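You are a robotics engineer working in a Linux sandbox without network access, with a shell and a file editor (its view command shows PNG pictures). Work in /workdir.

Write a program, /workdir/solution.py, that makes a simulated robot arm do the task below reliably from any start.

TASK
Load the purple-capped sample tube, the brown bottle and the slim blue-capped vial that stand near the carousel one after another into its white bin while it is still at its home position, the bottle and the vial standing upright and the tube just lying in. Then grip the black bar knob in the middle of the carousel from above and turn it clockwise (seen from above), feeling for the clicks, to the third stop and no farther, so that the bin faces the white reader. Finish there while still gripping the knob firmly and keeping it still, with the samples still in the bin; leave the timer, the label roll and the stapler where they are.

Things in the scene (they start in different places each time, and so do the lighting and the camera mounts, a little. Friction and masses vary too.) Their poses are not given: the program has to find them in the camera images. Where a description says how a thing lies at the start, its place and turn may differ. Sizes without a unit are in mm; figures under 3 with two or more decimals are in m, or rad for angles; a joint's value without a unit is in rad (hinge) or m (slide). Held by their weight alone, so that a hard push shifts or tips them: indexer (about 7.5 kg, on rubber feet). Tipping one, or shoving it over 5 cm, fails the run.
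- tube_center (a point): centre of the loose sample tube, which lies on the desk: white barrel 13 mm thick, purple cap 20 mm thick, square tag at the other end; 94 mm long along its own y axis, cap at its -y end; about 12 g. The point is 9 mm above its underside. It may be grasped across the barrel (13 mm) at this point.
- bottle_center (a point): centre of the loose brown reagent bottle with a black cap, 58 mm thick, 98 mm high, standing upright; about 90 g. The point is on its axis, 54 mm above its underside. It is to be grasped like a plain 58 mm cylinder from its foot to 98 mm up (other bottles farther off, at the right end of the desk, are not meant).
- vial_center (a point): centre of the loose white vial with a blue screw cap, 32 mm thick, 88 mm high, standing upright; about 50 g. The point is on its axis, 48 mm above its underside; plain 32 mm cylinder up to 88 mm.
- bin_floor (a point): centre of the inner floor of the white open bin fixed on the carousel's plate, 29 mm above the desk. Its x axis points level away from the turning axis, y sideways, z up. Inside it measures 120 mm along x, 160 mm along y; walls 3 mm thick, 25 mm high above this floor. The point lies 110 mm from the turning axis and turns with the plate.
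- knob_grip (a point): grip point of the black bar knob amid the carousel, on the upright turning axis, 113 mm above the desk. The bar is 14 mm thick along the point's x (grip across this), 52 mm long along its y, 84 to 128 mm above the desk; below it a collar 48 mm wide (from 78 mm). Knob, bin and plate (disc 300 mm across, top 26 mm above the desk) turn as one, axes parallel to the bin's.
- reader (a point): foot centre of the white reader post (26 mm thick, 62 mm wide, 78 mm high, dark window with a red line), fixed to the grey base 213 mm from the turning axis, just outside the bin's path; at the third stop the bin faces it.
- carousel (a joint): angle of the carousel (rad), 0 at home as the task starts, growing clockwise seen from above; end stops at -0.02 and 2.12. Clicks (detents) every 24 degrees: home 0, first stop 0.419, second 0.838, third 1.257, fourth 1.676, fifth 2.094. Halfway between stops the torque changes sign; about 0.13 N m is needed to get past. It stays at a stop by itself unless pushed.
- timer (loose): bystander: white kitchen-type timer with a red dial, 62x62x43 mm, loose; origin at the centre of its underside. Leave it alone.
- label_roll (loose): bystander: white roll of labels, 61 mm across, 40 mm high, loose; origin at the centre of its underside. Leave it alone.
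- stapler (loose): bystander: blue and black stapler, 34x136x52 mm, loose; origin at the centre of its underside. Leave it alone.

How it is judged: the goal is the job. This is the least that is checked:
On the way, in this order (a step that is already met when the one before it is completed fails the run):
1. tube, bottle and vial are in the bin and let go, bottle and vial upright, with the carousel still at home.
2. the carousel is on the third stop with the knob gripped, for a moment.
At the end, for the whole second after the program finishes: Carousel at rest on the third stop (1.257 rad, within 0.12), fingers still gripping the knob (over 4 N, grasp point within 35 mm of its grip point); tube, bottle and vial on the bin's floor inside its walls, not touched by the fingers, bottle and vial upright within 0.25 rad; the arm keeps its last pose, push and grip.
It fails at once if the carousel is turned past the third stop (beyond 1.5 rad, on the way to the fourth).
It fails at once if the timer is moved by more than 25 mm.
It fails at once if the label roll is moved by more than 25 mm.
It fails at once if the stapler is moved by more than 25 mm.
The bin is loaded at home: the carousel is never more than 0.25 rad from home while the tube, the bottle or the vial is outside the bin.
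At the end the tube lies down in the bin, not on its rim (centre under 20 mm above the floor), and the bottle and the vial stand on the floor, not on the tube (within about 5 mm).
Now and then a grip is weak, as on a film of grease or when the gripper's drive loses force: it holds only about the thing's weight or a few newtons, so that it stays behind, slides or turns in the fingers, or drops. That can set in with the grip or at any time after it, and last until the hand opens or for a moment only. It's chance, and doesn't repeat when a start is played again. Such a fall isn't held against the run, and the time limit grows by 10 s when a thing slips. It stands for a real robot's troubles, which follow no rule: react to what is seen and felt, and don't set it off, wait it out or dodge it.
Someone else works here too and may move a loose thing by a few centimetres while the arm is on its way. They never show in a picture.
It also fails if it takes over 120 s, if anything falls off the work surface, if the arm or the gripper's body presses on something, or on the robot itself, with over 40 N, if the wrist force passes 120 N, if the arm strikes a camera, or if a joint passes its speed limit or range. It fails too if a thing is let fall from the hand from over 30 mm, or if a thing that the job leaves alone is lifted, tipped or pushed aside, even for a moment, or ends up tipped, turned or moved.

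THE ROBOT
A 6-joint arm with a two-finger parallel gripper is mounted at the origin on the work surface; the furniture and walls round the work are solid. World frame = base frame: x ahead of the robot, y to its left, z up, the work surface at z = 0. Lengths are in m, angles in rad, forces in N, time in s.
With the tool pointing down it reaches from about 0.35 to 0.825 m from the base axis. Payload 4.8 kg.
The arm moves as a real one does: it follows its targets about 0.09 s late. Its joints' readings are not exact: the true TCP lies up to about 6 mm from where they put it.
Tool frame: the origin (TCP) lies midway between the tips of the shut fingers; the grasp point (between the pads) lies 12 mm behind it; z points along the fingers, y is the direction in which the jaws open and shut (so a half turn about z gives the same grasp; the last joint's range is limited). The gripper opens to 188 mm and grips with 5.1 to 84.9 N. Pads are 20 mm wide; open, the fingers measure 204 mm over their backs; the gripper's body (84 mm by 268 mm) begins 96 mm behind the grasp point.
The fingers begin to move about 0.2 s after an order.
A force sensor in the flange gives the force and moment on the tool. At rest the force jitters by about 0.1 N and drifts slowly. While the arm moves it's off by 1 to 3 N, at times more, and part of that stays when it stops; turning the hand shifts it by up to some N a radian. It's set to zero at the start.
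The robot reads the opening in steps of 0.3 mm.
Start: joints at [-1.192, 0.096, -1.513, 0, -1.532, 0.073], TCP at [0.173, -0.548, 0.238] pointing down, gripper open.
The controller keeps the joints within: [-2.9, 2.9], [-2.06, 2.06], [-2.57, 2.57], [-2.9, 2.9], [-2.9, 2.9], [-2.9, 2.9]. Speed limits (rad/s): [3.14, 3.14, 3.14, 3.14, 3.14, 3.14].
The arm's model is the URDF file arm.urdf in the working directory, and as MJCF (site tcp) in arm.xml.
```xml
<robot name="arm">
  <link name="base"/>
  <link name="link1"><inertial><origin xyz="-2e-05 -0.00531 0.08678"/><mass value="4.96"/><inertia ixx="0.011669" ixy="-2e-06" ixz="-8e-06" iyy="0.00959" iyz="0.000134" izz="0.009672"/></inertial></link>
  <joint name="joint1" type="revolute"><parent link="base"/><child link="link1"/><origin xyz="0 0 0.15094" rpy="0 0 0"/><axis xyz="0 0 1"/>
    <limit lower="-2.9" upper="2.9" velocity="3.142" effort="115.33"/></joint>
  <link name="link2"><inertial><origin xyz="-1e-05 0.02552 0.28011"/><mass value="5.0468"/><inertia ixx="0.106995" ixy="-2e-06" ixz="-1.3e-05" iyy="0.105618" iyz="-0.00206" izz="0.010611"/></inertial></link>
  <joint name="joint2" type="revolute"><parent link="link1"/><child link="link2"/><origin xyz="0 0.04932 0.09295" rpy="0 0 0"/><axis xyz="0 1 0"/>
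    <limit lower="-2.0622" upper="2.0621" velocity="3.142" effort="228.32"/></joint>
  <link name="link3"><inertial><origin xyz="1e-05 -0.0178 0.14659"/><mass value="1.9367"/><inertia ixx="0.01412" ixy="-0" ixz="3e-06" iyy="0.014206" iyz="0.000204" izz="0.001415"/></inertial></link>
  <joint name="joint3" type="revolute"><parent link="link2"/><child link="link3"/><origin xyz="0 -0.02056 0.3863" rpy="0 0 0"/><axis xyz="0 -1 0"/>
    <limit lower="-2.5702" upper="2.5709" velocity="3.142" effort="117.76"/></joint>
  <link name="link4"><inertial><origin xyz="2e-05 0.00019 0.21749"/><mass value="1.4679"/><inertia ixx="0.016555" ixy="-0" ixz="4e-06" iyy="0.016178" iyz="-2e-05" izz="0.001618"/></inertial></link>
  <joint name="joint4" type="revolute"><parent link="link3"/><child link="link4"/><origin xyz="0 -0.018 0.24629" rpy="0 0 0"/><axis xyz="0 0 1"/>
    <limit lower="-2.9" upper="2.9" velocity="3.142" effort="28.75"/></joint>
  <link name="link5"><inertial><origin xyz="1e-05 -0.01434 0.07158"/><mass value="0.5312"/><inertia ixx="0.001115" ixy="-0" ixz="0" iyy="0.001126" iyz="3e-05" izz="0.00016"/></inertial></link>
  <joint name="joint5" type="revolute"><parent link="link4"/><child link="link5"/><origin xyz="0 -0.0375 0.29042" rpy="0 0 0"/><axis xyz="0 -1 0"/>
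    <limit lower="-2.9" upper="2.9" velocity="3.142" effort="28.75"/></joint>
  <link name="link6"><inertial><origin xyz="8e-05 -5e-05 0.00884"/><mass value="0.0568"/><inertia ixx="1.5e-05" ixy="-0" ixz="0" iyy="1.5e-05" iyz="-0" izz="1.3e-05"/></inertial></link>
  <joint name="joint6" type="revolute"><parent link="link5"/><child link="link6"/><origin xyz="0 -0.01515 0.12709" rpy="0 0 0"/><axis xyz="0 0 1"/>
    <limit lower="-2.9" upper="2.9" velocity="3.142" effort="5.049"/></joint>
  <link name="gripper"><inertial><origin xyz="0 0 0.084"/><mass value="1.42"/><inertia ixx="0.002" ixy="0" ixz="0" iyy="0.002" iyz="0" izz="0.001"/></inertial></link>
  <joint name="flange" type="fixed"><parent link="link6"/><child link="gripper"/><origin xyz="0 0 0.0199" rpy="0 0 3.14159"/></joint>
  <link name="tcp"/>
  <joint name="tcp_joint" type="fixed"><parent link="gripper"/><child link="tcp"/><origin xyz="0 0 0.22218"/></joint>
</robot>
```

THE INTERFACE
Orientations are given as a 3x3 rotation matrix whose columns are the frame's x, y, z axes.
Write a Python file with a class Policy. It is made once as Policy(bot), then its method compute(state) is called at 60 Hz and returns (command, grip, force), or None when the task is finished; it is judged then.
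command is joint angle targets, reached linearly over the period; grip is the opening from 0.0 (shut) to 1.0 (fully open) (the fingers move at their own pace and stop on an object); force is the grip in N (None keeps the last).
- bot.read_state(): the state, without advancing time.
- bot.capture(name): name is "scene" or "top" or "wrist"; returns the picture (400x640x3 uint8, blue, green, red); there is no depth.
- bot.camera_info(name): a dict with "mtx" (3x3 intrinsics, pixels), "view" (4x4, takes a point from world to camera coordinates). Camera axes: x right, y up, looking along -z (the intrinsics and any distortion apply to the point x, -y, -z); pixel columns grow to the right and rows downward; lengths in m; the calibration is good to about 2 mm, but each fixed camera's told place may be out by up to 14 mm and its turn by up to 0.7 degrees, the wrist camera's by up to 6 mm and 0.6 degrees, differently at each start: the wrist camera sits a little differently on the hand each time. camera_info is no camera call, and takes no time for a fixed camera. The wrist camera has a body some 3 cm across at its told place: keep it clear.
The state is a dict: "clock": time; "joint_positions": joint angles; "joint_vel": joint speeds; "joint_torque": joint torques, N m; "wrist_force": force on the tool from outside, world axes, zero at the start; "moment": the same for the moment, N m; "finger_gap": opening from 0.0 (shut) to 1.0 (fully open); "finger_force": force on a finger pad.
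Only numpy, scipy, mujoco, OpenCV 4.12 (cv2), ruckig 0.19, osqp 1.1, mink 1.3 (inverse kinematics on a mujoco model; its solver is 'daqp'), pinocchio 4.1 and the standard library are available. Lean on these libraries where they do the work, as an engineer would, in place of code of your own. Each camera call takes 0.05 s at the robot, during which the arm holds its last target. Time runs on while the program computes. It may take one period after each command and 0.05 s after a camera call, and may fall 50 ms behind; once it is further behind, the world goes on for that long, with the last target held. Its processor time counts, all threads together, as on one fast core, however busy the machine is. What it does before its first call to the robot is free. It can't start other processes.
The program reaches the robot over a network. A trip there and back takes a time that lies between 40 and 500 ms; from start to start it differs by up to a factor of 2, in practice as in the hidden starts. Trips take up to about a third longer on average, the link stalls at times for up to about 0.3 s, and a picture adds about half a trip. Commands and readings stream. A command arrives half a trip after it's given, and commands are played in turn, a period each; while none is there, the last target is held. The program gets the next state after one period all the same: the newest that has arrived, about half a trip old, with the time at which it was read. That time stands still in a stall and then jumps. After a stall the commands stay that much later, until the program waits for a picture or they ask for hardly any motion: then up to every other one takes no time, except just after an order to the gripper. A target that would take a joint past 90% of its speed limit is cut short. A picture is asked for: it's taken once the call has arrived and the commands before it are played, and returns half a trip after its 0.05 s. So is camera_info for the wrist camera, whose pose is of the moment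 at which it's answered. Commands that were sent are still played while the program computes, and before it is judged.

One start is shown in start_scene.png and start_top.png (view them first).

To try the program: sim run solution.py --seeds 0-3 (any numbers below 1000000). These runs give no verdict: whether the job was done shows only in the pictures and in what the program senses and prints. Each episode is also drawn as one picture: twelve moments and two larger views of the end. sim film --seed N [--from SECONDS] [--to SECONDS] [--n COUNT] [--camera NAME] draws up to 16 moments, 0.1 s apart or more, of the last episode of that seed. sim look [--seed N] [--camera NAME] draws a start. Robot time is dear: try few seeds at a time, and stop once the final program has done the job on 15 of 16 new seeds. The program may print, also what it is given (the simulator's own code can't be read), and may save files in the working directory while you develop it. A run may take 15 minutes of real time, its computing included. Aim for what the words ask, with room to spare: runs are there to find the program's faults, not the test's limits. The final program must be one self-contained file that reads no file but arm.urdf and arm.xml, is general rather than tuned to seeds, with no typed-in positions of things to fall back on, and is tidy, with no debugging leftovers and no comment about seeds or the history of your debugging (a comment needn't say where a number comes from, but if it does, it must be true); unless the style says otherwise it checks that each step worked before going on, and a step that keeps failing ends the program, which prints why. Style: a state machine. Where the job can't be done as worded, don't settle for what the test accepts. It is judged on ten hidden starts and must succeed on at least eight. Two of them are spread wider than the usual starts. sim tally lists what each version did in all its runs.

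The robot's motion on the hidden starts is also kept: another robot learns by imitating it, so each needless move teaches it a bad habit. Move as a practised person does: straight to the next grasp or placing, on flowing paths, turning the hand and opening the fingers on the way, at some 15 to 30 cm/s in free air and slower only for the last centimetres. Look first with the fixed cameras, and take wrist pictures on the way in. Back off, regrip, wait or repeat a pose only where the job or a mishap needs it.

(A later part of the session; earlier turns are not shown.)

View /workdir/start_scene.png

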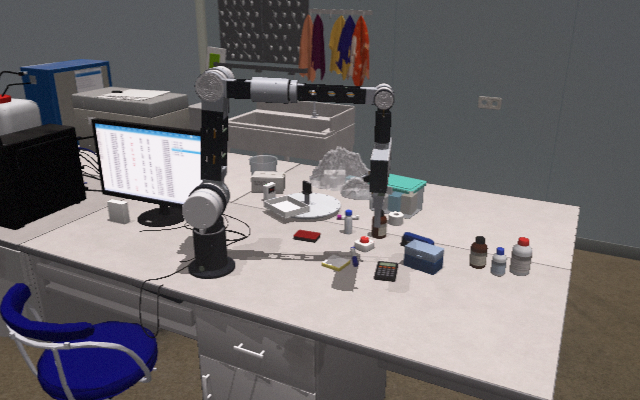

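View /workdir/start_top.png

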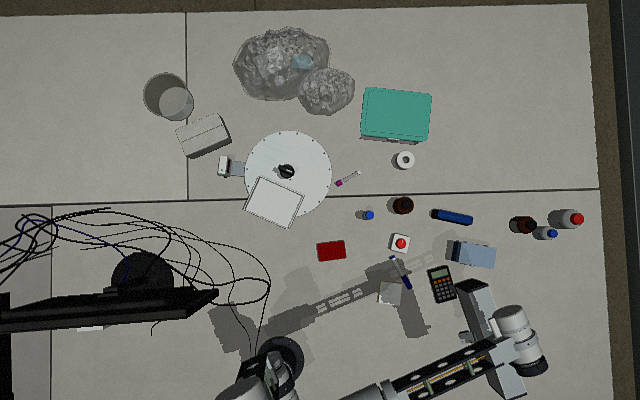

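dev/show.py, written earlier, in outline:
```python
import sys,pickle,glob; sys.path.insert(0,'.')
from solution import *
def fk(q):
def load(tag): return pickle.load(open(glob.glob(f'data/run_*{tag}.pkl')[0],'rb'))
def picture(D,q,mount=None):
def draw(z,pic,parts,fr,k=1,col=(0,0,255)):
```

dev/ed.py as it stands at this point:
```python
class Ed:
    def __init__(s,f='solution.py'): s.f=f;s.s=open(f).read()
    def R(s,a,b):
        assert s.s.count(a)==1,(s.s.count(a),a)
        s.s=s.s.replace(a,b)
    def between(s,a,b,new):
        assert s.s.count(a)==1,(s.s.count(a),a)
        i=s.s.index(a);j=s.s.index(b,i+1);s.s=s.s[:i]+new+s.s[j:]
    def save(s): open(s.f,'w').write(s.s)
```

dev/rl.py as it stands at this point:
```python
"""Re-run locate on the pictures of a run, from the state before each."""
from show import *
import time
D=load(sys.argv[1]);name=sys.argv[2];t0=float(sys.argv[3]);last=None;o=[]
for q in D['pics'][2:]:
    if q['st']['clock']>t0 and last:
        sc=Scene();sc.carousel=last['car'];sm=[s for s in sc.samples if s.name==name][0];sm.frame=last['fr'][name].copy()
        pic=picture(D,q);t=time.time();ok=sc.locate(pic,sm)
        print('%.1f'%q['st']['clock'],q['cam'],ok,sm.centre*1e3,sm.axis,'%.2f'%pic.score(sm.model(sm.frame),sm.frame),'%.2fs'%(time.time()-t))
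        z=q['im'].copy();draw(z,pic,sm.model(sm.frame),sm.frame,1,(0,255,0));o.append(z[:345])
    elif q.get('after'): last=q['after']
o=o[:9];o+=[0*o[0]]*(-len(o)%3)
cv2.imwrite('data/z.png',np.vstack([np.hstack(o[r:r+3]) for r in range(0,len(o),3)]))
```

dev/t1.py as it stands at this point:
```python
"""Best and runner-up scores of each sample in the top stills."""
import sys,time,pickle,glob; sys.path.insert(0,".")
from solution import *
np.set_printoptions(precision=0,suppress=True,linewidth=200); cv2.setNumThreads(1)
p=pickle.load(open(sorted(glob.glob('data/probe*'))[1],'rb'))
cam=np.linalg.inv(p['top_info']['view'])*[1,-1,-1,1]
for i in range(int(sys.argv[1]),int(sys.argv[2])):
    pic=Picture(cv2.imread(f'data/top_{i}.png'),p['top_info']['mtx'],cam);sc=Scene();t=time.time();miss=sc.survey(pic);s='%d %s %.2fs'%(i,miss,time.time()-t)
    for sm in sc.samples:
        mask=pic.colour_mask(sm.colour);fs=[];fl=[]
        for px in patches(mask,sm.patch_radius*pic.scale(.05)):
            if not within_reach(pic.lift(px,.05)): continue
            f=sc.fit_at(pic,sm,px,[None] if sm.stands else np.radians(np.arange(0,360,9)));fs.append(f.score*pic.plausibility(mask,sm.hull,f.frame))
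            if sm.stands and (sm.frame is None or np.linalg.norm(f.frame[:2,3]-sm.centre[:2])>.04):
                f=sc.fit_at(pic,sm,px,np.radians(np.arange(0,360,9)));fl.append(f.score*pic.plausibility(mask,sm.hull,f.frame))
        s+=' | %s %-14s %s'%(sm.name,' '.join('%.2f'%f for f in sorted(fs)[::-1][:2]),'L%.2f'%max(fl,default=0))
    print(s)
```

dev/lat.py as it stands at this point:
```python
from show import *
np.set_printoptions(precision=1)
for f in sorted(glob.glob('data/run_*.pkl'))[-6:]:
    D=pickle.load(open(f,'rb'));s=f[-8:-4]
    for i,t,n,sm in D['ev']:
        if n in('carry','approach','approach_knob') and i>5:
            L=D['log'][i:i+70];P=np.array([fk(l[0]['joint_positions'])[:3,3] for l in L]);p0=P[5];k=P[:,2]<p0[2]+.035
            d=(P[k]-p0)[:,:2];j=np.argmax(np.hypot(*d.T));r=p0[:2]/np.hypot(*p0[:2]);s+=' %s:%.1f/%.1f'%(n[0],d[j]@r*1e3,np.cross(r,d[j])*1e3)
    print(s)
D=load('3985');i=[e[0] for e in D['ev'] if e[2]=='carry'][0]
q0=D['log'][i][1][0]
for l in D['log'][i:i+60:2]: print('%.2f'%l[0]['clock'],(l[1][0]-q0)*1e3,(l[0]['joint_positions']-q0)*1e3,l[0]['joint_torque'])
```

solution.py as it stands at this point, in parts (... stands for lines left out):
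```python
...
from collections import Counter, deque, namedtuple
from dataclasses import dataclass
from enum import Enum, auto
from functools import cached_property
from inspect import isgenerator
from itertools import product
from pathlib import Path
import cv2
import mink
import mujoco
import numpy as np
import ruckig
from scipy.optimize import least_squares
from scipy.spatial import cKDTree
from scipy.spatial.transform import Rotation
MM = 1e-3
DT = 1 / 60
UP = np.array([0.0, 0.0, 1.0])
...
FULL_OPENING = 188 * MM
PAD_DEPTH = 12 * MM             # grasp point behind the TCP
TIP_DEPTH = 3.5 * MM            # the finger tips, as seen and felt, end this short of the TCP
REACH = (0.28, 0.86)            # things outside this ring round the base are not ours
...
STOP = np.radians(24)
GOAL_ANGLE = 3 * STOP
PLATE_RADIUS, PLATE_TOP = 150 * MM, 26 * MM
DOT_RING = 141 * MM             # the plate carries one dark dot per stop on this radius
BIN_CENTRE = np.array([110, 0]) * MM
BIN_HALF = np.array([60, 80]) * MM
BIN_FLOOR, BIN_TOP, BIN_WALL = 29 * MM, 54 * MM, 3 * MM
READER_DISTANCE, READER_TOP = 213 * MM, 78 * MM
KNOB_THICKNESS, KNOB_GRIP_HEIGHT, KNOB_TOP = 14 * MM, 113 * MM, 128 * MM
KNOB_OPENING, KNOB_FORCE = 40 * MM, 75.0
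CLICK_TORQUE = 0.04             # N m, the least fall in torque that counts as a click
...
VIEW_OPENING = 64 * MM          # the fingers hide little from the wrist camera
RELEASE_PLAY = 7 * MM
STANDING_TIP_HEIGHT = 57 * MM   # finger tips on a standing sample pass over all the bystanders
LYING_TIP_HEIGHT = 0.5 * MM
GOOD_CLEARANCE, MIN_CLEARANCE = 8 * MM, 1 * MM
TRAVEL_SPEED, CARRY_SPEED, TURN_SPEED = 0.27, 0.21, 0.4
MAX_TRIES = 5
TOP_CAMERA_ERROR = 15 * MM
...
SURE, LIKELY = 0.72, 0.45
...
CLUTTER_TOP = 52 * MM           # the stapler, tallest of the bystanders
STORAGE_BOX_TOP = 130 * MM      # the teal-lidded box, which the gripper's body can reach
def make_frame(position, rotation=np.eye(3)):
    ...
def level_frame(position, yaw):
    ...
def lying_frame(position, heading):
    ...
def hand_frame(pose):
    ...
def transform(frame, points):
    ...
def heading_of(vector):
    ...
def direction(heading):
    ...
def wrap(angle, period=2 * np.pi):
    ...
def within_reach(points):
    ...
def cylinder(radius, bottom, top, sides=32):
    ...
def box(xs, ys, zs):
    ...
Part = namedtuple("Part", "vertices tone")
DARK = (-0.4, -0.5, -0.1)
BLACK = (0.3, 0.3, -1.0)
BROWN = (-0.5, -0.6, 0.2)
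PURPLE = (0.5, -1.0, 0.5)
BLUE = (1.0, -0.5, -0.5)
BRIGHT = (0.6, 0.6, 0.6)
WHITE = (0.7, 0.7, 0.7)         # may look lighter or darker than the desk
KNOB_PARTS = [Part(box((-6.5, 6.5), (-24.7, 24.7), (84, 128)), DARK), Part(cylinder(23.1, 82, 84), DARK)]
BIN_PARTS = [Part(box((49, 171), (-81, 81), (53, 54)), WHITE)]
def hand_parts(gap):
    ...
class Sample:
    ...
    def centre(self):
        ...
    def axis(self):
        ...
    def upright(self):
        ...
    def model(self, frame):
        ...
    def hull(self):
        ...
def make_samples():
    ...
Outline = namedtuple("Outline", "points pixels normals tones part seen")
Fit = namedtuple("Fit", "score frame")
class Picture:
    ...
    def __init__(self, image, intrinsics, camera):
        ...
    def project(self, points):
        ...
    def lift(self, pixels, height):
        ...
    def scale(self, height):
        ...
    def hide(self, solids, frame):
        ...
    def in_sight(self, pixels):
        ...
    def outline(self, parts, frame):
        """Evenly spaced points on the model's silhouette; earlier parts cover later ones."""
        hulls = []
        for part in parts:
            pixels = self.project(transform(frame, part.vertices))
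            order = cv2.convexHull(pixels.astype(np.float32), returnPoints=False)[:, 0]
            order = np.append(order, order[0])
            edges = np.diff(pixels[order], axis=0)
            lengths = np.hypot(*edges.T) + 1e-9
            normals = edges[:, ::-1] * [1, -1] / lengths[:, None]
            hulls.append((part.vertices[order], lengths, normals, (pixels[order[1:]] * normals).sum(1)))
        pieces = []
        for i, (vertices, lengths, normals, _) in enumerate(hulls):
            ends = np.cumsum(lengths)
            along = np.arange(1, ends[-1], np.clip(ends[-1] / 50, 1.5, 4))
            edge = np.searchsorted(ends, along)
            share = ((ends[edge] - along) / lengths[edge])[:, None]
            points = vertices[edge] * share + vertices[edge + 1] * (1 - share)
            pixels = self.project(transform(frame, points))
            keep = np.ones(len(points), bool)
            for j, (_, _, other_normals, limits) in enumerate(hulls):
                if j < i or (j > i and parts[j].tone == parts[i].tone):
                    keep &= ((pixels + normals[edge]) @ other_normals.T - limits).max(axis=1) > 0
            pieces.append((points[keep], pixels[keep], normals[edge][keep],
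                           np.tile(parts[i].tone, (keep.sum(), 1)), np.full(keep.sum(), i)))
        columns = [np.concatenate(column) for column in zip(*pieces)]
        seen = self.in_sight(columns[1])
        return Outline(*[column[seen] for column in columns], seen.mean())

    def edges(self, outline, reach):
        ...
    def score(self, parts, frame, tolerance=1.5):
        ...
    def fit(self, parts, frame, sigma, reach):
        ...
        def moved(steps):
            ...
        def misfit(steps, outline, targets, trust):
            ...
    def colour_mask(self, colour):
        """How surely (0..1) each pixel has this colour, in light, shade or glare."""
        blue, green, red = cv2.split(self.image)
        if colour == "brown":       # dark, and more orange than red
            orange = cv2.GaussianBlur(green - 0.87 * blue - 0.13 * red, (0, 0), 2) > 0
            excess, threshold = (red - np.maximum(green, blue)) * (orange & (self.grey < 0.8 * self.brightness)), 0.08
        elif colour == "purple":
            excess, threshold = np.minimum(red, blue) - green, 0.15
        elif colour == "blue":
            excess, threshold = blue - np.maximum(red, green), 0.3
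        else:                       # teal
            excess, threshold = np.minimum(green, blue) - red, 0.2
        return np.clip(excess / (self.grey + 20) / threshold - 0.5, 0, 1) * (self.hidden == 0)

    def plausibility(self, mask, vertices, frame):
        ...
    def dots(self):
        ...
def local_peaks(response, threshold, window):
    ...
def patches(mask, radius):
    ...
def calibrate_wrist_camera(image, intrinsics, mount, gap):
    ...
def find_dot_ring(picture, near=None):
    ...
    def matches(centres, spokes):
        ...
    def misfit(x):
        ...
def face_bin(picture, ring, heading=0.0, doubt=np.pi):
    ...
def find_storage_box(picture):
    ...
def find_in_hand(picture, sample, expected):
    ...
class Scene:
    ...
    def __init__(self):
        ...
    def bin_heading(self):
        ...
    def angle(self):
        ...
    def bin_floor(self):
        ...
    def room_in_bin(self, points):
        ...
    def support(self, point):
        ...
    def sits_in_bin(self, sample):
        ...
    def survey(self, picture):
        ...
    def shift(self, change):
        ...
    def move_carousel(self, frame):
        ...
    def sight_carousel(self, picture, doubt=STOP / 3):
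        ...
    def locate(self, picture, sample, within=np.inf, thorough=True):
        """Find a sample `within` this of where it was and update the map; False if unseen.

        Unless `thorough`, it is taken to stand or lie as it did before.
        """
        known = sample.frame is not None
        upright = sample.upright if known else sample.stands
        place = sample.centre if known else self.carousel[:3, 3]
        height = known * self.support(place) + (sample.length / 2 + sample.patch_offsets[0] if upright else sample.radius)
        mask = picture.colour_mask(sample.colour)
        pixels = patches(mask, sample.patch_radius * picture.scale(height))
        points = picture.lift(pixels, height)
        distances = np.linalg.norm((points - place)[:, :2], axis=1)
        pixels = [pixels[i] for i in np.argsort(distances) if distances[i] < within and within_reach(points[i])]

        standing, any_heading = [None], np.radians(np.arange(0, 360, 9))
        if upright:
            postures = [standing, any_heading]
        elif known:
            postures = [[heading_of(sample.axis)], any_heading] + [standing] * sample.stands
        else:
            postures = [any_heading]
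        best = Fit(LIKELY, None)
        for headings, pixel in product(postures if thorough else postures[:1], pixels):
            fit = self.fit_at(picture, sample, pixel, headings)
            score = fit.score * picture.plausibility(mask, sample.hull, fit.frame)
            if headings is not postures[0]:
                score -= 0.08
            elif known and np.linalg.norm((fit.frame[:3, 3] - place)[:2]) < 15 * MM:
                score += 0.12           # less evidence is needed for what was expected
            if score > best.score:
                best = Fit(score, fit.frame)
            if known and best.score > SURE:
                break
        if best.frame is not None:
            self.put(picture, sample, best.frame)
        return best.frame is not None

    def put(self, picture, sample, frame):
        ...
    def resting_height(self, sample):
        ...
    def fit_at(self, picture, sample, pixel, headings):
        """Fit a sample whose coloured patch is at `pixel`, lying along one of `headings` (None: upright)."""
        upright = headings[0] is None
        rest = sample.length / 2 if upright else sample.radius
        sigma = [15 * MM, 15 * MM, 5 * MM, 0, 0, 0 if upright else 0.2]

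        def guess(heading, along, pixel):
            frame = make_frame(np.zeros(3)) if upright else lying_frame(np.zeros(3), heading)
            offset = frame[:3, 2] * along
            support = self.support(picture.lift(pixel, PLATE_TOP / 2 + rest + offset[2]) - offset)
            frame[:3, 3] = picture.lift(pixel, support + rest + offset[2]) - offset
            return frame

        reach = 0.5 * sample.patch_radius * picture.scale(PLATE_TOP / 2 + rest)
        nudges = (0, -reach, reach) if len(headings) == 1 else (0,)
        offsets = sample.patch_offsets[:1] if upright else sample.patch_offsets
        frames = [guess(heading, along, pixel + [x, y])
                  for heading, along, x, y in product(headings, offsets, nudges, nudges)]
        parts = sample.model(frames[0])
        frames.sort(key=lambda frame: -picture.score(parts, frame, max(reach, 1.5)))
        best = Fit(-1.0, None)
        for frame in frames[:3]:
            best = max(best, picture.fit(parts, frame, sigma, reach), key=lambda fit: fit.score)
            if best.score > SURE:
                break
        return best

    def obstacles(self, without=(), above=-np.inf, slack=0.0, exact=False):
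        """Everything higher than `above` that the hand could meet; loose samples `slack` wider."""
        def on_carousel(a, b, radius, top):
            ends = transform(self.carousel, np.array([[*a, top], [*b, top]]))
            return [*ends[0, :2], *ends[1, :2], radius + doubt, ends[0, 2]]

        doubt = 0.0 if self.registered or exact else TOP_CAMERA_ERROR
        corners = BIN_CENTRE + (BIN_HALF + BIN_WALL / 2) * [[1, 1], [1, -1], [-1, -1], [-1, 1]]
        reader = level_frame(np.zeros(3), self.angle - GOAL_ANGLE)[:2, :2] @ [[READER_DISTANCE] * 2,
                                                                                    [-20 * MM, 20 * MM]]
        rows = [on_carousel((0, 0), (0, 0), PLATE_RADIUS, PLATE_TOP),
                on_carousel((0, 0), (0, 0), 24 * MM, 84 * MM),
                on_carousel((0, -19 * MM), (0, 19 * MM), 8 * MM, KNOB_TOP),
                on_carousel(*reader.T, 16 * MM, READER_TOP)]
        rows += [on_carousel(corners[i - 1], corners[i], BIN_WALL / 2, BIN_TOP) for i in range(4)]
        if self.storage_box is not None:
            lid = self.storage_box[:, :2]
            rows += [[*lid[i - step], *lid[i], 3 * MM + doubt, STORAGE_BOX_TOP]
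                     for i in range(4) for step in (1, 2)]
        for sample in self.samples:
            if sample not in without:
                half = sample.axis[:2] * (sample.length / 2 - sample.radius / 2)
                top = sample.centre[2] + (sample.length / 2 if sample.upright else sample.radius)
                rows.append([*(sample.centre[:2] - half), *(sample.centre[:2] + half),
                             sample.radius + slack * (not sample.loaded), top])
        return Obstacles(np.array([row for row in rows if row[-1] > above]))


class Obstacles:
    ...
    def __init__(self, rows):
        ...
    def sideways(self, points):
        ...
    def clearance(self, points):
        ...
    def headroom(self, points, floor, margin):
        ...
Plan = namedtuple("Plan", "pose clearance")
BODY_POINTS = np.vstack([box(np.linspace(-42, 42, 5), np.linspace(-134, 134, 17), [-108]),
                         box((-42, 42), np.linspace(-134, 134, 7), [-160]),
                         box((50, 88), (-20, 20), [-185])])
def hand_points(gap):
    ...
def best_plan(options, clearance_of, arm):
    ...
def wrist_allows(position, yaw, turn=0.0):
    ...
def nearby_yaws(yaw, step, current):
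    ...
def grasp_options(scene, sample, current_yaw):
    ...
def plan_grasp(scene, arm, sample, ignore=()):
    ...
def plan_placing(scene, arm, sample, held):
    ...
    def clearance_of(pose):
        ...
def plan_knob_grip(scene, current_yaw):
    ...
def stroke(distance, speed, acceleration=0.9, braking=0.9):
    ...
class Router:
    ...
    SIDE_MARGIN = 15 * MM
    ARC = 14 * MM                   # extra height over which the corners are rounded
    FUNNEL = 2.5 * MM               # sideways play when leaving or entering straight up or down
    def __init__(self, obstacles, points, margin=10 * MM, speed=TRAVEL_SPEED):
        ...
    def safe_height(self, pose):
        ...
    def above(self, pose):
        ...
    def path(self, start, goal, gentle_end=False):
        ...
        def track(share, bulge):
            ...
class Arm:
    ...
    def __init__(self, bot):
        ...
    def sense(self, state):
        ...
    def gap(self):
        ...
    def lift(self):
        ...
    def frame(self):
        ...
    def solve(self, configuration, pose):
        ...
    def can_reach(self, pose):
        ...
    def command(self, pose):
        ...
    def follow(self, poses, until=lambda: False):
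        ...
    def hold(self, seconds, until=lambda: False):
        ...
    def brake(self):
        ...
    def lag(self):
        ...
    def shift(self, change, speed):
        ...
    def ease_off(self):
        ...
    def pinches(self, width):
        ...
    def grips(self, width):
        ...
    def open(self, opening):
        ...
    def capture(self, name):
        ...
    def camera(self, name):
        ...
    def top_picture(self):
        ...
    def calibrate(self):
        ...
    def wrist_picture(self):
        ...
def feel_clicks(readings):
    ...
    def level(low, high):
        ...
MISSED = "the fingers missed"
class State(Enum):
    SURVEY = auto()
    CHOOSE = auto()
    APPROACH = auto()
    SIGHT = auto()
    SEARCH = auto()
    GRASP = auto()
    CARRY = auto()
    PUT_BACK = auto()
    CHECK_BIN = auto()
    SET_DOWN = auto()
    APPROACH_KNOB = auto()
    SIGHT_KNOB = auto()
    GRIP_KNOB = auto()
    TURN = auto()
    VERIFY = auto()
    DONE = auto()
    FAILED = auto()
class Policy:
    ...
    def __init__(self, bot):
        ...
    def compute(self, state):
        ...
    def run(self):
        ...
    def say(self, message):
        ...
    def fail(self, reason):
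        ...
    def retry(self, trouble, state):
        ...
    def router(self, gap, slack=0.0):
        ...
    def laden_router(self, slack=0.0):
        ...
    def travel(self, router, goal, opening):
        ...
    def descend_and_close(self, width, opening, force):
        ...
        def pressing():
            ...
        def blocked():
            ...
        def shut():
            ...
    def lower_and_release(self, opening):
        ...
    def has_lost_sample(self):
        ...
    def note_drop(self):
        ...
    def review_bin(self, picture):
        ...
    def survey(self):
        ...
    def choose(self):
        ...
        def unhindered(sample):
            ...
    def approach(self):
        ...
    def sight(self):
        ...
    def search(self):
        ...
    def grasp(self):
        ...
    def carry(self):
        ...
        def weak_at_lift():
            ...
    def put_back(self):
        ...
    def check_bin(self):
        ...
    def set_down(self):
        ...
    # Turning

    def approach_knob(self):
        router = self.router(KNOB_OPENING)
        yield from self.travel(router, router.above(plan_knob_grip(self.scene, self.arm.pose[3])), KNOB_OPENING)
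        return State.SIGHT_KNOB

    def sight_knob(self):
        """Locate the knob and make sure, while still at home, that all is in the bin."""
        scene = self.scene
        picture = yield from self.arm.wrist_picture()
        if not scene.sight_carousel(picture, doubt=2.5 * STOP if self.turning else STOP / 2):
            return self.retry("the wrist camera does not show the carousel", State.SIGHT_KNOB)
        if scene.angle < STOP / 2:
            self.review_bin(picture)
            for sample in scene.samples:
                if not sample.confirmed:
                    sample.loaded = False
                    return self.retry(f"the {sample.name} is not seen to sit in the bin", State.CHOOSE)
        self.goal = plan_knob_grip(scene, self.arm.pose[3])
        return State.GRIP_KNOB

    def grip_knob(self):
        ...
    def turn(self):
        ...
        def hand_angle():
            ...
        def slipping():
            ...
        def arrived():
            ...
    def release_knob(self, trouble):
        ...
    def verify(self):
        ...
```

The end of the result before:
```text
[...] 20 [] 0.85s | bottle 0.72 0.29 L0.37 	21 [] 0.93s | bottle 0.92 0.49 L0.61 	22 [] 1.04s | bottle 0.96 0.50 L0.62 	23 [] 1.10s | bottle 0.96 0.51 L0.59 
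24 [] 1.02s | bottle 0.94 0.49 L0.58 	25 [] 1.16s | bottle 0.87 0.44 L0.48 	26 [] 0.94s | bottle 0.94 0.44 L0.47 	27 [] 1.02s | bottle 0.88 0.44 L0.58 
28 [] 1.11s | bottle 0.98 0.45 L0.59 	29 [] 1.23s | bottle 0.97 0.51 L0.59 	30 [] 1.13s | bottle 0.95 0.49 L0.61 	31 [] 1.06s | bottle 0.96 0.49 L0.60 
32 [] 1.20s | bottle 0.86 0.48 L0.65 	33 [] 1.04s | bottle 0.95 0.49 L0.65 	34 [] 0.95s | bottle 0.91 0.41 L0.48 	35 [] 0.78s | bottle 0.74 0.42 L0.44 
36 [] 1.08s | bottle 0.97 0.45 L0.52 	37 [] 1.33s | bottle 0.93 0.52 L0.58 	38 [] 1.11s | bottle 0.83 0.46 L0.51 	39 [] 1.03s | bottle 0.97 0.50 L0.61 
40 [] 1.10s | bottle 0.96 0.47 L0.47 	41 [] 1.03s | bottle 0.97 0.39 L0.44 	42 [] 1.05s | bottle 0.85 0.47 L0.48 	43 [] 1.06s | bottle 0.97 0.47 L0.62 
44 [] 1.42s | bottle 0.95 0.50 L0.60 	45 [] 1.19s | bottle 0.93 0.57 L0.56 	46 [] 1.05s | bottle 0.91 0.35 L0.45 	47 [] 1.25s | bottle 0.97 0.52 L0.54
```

```bash
cd /workdir && cat > dev/rl2.py <<'E'
from show import *
D=load('5709');q=[q for q in D['pics'] if 27<q['st']['clock']<28][0];pic=picture(D,q);sc=Scene();sc.carousel=D['pics'][5]['after']['car'];sm=sc.samples[1]
mask=pic.colour_mask('brown');z=q['im'].copy()
for px in patches(mask,sm.patch_radius*pic.scale(.095)):
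    f=sc.fit_at(pic,sm,px,np.radians(np.arange(0,360,9)));print(px,pic.lift(px,.095),f.score,pic.plausibility(mask,sm.hull,f.frame),f.frame[:3,3]*1e3,f.frame[:3,2]);draw(z,pic,sm.parts,f.frame,1,(0,255,0))
cv2.imwrite('data/z.png',cv2.resize(np.hstack([z[:300,:300],cv2.cvtColor((mask[:300,:300]*255).astype(np.uint8),8)]),None,fx=2.5,fy=2.5))
E
python dev/rl2.py
```

View /workdir/data/z.png

```text
[ 79.1 148.8] [ 0.6 -0.3  0.1] 0.24494499620081742 0.8713987 [ 674.6 -299.    27.6] [-1.  -0.1  0. ]
[447.5 123.3] [ 0.3 -0.5  0.1] 0.2737096202200889 1.0 [ 254.2 -562.6   31.9] [-0.9 -0.5  0. ]
```

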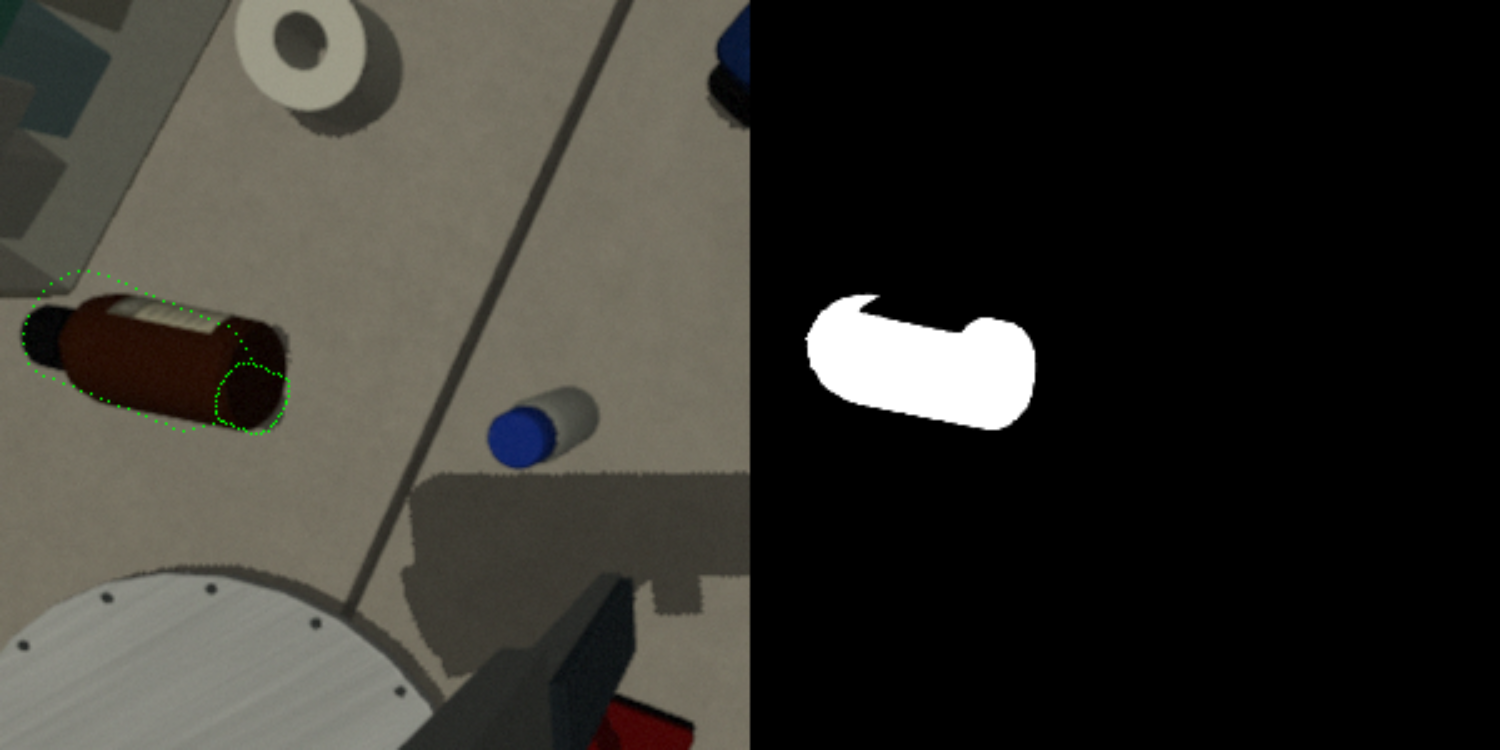

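```bash
cd /workdir && cat > dev/reg.py <<'E'
"""Regression: relocate every sample in every saved wrist picture, from the map before it."""
from show import *
import time
out={}
for f in sorted(glob.glob('data/run_*.pkl'))[2:]:
    if f[-8:-4] in('5709','2229'): continue
    D=pickle.load(open(f,'rb'));placed=[]
    for q in D['pics'][2:]:
        A=q.get('after')
        if not A or q['cam']=='top': continue
        pic=picture(D,q);sc=Scene();sc.carousel=A['car']
        for sm in sc.samples:
            sm.frame=A['fr'][sm.name].copy();sm.frame[2,3]=sc.resting_height(sm);inbin=sc.room_in_bin(sm.centre)>0
            if q['phase']=='sight' and q['sample']==sm.name: key='sight'
            elif inbin and q['phase'] in('sight_knob','check_bin') and not(q['phase']=='check_bin' and q['sample']==sm.name): key=q['phase']+q['sample']
            else: continue
            if f[-8:-4]=='3659' and q['phase']=='sight_knob': continue
            p=sm.centre.copy();sm.frame[:2,3]+=[.004,-.004];t=time.time();ok=sc.locate(pic,sm,.15);t=time.time()-t
            fit=pic.fit(sm.model(sm.frame),sm.frame,[.003]*3+[0]*3,3)
            out.setdefault((sm.name,key),[]).append(('%.2f'%fit.score if ok else '--')+('!%.0f'%(np.linalg.norm(sm.centre-p)*1e3) if ok and np.linalg.norm(sm.centre-p)>.004 else '')+('t%.1f'%t if t>.3 else ''))
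for k,v in out.items(): print(k,' '.join(v))
E
python dev/reg.py; python - <<'E'
import sys; sys.path.insert(0,'dev')
from ed import Ed
e=Ed()
e.R("""        \"\"\"Evenly spaced points on the model's silhouette; earlier parts cover later ones.\"\"\"
        hulls = []
""","""        \"\"\"Evenly spaced points on the silhouette of a model whose parts are stacked along its z axis.\"\"\"
        eye = (self.camera[:3, 3] - frame[:3, 3]) @ frame[:3, 2]
        depths = [max(part.vertices[:, 2].min() - eye, eye - part.vertices[:, 2].max()) for part in parts]
        hulls = []
""")
e.R("if j < i or (j > i and parts[j].tone == parts[i].tone):","if j != i and (depths[j] < depths[i] or parts[j].tone == parts[i].tone):")
e.between("        best = Fit(-1.0, None)","    def obstacles(",'''        best = Fit(-1.0, None)
        while frames and best.score < SURE:
            start = frames[0]
            best = max(best, picture.fit(parts, start, sigma, reach), key=lambda fit: fit.score)
            frames = [frame for frame in frames[1:] if frame[:3, 2] @ start[:3, 2] < 0.3]
        return best

''')
e.save()
E
echo; python dev/reg.py; python dev/rl.py 5709 bottle 23
```

```text
('tube', 'sight') 0.80 0.72 0.72 0.83 0.80 0.77 0.79 0.70
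('bottle', 'sight') 0.95 0.93 0.88 0.89 0.78 0.89 0.89 -- 0.85!11 0.87 0.92 0.89
('tube', 'check_binbottle') 0.70 0.45!5 0.70 -- 0.56 0.72 0.54 0.60
('vial', 'sight') 0.91!7 0.95 0.97 0.97 0.97 0.97 0.97 0.97 0.94 0.95 0.96
('tube', 'check_binvial') 0.65 0.63 0.70 0.72 0.74 0.67 0.71 0.75
('bottle', 'check_binvial') 0.88 0.83 0.83 0.87 0.82 0.91 0.84 --
('tube', 'sight_knobvial') 0.59 0.57 0.60 0.70 0.55 0.55 0.83
('bottle', 'sight_knobvial') 0.89 0.93 0.84 0.86 0.89 0.91 0.90
('vial', 'sight_knobvial') 0.91!5 0.96!5 0.96!5 0.93 0.89!4 0.92 0.94
('tube', 'sight_knobbottle') -- 0.55!9
('bottle', 'sight_knobbottle') 0.85 0.87!12
('vial', 'sight_knobbottle') 0.91 0.86!6

('tube', 'sight') 0.85 0.75 0.76 0.87 0.84 0.81 0.85 0.73
('bottle', 'sight') 0.95 0.93 0.88 0.89 0.78 0.89 0.89 -- 0.85!11 0.87 0.92 0.89
('tube', 'check_binbottle') 0.72 0.51!5 0.70 -- 0.52!5 0.71 0.47 0.63
('vial', 'sight') 0.91!7 0.95 0.97 0.97 0.97 0.97 0.97 0.97 0.94 0.95 0.96
('tube', 'check_binvial') 0.69 0.67 0.76 0.75 0.78 0.72 0.76 0.82
('bottle', 'check_binvial') 0.88 0.83 0.83 0.87 0.82 0.91 0.84 --
('tube', 'sight_knobvial') 0.62 0.60 0.62 0.67 0.67!10 0.42!5 0.85
('bottle', 'sight_knobvial') 0.89 0.93 0.84 0.86 0.89 0.91 0.90
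('vial', 'sight_knobvial') 0.91!5 0.96!5 0.96!5 0.93 0.89!4 0.92 0.94
('tube', 'sight_knobbottle') 0.59!7 0.73!9
('bottle', 'sight_knobbottle') 0.85 0.87!12
('vial', 'sight_knobbottle') 0.91 0.86!6
24.6 wrist False [ 523.4 -189.    75. ] [0. 0. 1.] 0.03 0.01s
25.1 top True [ 678.7 -288.9   29. ] [1.  0.3 0. ] 0.82 0.16s
27.5 wrist True [ 680.8 -299.8   29. ] [1.  0.3 0. ] 0.78 0.41s
28.4 top True [ 678.8 -289.    29. ] [1.  0.3 0. ] 0.81 0.12s
30.7 wrist False [ 523.4 -189.    75. ] [0. 0. 1.] 0.00 0.28s
31.2 top True [ 679.  -289.2   29. ] [1.  0.3 0. ] 0.80 0.19s
34.3 wrist False [ 523.4 -189.    75. ] [0. 0. 1.] 0.02 0.01s
40.4 wrist False [ 523.4 -189.    75. ] [0. 0. 1.] 0.02 0.01s
46.7 wrist False [ 523.4 -189.    75. ] [0. 0. 1.] 0.02 0.01s
```

```bash
cd /workdir && cat > dev/rl2.py <<'E'
from show import *
D=load('3985');q=[q for q in D['pics'] if 33<q['st']['clock']<34][0];pic=picture(D,q);sc=Scene();sc.carousel=q['after']['car'];sm=sc.samples[1]
mask=pic.colour_mask('brown');z=q['im'].copy();print(pic.brightness,q['im'][150,290],pic.image[150,290],pic.image[20,20],pic.image[170,330])
for px in patches(mask,sm.patch_radius*pic.scale(.095)):
    f=sc.fit_at(pic,sm,px,[None]);print(px,pic.lift(px,.095),f.score,pic.plausibility(mask,sm.hull,f.frame),f.frame[:3,3]*1e3,f.frame[:3,2]);draw(z,pic,sm.parts,f.frame,1,(0,255,0))
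cv2.imwrite('data/z.png',cv2.resize(np.hstack([z[:300,150:450],cv2.cvtColor((mask[:300,150:450]*255).astype(np.uint8),8)]),None,fx=2.5,fy=2.5))
E
python dev/rl2.py
```

View /workdir/data/z.png

```text
124.333336 [28 33 43] [28.9 31.  39.5] [116.2 117.9 117.1] [165.1 152.2 144.2]
```

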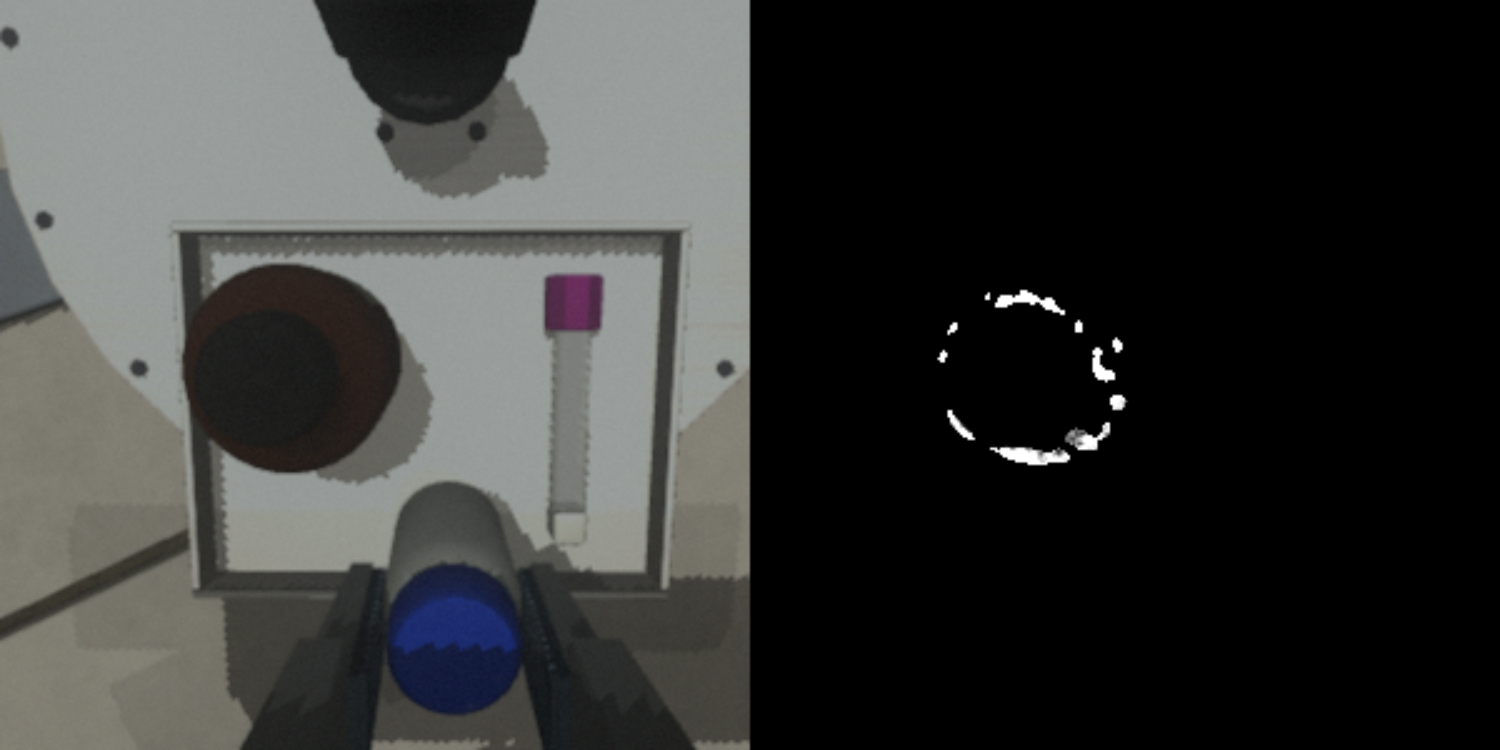

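```bash
cd /workdir && python - <<'E'
import sys; sys.path.insert(0,'dev')
from ed import Ed
e=Ed()
e.R("cv2.GaussianBlur(green - 0.87 * blue - 0.13 * red, (0, 0), 2) > 0","cv2.GaussianBlur(green - 0.8 * blue - 0.13 * red, (0, 0), 2) > 0")
e.between("        best = Fit(LIKELY, None)\n        for headings, pixel","        if best.frame is not None:\n            self.put",'''        trials = list(product(postures if thorough else postures[:1], pixels))
        expected = picture.project(place + sample.axis * sample.patch_offsets[0]) if known else None
        if known and picture.in_sight(expected):
            trials.insert(len(pixels), (postures[0], expected))     # in case glare has washed its colour out
        best = Fit(LIKELY, None)
        for headings, pixel in trials:
            fit = self.fit_at(picture, sample, pixel, headings)
            score = fit.score * picture.plausibility(mask, sample.hull, fit.frame)
            if headings is not postures[0]:
                score -= 0.08
            elif known and pixel is not expected and np.linalg.norm((fit.frame[:3, 3] - place)[:2]) < 15 * MM:
                score += 0.12           # its colour is where it was expected
            if score > best.score:
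                best = Fit(score, fit.frame)
            if known and best.score > SURE:
                break
''')
e.save()
E
python dev/reg.py; python dev/rl.py 5709 bottle 22; python dev/rl2.py;  (for a in 0 12 24 36; do python dev/t1.py $a $((a+12)) > data/t$a.txt & done; wait); cat data/t0.txt data/t12.txt data/t24.txt data/t36.txt | tr -s ' ' | sed 's/L0...//g' | paste - - 
```

```text
('tube', 'sight') 0.85 0.75 0.76 0.87 0.84 0.81 0.85 0.73
('bottle', 'sight') 0.95 0.93 0.88 0.90 0.78 0.89 0.89 -- 0.85!11 0.87 0.92 0.89
('tube', 'check_binbottle') 0.72 0.51!5 0.70 -- 0.52!5 0.71 0.47 0.63
('vial', 'sight') 0.91!7 0.95 0.97 0.97 0.97 0.97 0.97 0.97 0.94 0.95 0.96
('tube', 'check_binvial') 0.69 0.67 0.76 0.75 0.78 0.72 0.76 0.82
('bottle', 'check_binvial') 0.88 0.83 0.83 0.87 0.82 0.91 0.85 0.81
('tube', 'sight_knobvial') 0.62 0.60 0.62 0.67 0.67!10 0.42!5 0.85
('bottle', 'sight_knobvial') 0.89 0.94 0.84 0.86 0.89 0.91 0.90
('vial', 'sight_knobvial') 0.91!5 0.96!5 0.96!5 0.93 0.89!4 0.92 0.94
('tube', 'sight_knobbottle') 0.59!7 0.73!9
('bottle', 'sight_knobbottle') 0.85 0.87!12
('vial', 'sight_knobbottle') 0.91 0.86!6
22.9 wrist False [ 637.5 -290.    49. ] [0. 0. 1.] 0.08 0.05s
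24.6 wrist True [ 681.  -296.5   29. ] [1.  0.3 0. ] 0.70 0.18s
25.1 top True [ 678.7 -289.    29. ] [1.  0.3 0. ] 0.82 0.17s
27.5 wrist True [ 680.7 -299.8   29. ] [1.  0.3 0. ] 0.78 0.36s
28.4 top True [ 678.8 -289.    29. ] [1.  0.3 0. ] 0.81 0.13s
30.7 wrist False [ 637.5 -290.    49. ] [0. 0. 1.] 0.00 0.20s
31.2 top True [ 679. -289.   29.] [1.  0.3 0. ] 0.81 0.19s
34.3 wrist False [ 637.5 -290.    49. ] [0. 0. 1.] 0.00 0.01s
40.4 wrist False [ 637.5 -290.    49. ] [0. 0. 1.] 0.00 0.01s
46.7 wrist False [ 637.5 -290.    49. ] [0. 0. 1.] 0.00 0.01s
124.333336 [28 33 43] [28.9 31.  39.5] [116.2 117.9 117.1] [165.1 152.2 144.2]
[277.8 131.1] [ 0.6 -0.   0.1] 0.8052768227860818 1.0 [594.9 -17.7  77.4] [0. 0. 1.]
0 [] 0.94s | tube 0.70  | bottle 0.97 0.51  | vial 0.95 0.57 	1 [] 0.85s | tube 0.80  | bottle 0.91 0.42  | vial 0.91 0.54 
2 [] 0.72s | tube 0.73  | bottle 0.97 0.51  | vial 0.95 0.57 	3 [] 0.78s | tube 0.70  | bottle 0.97 0.52  | vial 0.91 0.55 
4 [] 0.80s | tube 0.86  | bottle 0.95 0.42  | vial 0.93 0.54 	5 [] 0.82s | tube 0.83  | bottle 0.96 0.48  | vial 0.79 0.60 
6 [] 0.63s | tube 0.83  | bottle 0.89 0.28  | vial 0.90 0.57 	7 [] 0.76s | tube 0.81  | bottle 0.91 0.44  | vial 0.95 0.57 
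8 [] 0.80s | tube 0.86  | bottle 0.95 0.48  | vial 0.91 0.57 	9 [] 0.86s | tube 0.84  | bottle 0.96 0.49  | vial 0.88 0.52 
10 [] 0.97s | tube 0.64  | bottle 0.91 0.34  | vial 0.85 0.57 	11 [] 0.70s | tube 0.78  | bottle 0.96 0.50  | vial 0.93 0.52 
12 [] 0.90s | tube 0.67  | bottle 0.94 0.37  | vial 0.90 0.60 	13 [] 0.78s | tube 0.83  | bottle 0.92 0.42  | vial 0.87 0.57 
14 [] 0.74s | tube 0.76  | bottle 0.91 0.44  | vial 0.92 0.56 	15 [] 0.68s | tube 0.71  | bottle 0.85 0.27  | vial 0.81 0.59 
16 [] 0.69s | tube 0.91  | bottle 0.96 0.45  | vial 0.85 0.55 	17 [] 0.63s | tube 0.75  | bottle 0.95 0.32  | vial 0.93 0.57 
18 [] 0.80s | tube 0.72  | bottle 0.93 0.54  | vial 0.89 0.54 	19 [] 0.81s | tube 0.72  | bottle 0.91 0.42  | vial 0.90 0.56 
20 [] 0.73s | tube 0.67  | bottle 0.72 0.31  | vial 0.93 0.55 	21 [] 0.77s | tube 0.70  | bottle 0.92 0.34  | vial 0.94 0.56 
22 [] 0.71s | tube 0.87  | bottle 0.97 0.51  | vial 0.85 0.57 	23 [] 0.60s | tube 0.89  | bottle 0.96 0.38  | vial 0.94 0.50 
24 [] 0.65s | tube 0.86  | bottle 0.94 0.37  | vial 0.87 0.60 	25 [] 0.63s | tube 0.84  | bottle 0.87 0.44  | vial 0.92 0.58 
26 [] 0.97s | tube 0.75  | bottle 0.94 0.44  | vial 0.92 0.52 	27 [] 0.75s | tube 0.72  | bottle 0.88 0.35  | vial 0.85 0.56 
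28 [] 0.75s | tube 0.81  | bottle 0.98 0.31  | vial 0.93 0.55 	29 [] 0.74s | tube 0.79  | bottle 0.97 0.36  | vial 0.93 0.56 
30 [] 0.67s | tube 0.75  | bottle 0.95 0.44  | vial 0.83 0.56 	31 [] 0.76s | tube 0.72  | bottle 0.97 0.48  | vial 0.89 0.60 
32 [] 0.77s | tube 0.80 0.41  | bottle 0.86 0.48  | vial 0.93 0.54 	33 [] 0.82s | tube 0.75  | bottle 0.95 0.40  | vial 0.91 0.56 
34 [] 0.70s | tube 0.65  | bottle 0.91 0.26  | vial 0.80 0.59 	35 [] 0.79s | tube 0.69  | bottle 0.74 0.42  | vial 0.87 0.56 
36 [] 0.68s | tube 0.70  | bottle 0.97 0.39  | vial 0.89 0.58 	37 [] 0.85s | tube 0.71  | bottle 0.93 0.43  | vial 0.92 0.56 
38 [] 0.77s | tube 0.85  | bottle 0.83 0.47  | vial 0.90 0.55 	39 [] 0.69s | tube 0.75  | bottle 0.97 0.36  | vial 0.92 0.54 
40 [] 0.72s | tube 0.75  | bottle 0.95 0.48  | vial 0.89 0.56 	41 [] 0.73s | tube 0.68  | bottle 0.97 0.37  | vial 0.91 0.65 
42 [] 0.89s | tube 0.70  | bottle 0.85 0.46  | vial 0.86 0.59 	43 [] 0.93s | tube 0.69  | bottle 0.97 0.47  | vial 0.84 0.58 
44 [] 0.94s | tube 0.89  | bottle 0.95 0.38  | vial 0.91 0.50 	45 [] 0.66s | tube 0.76  | bottle 0.93 0.57  | vial 0.92 0.50 
46 [] 0.63s | tube 0.74  | bottle 0.92 0.35  | vial 0.84 0.62 	47 [] 0.87s | tube 0.83  | bottle 0.97 0.36  | vial 0.92 0.52
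```

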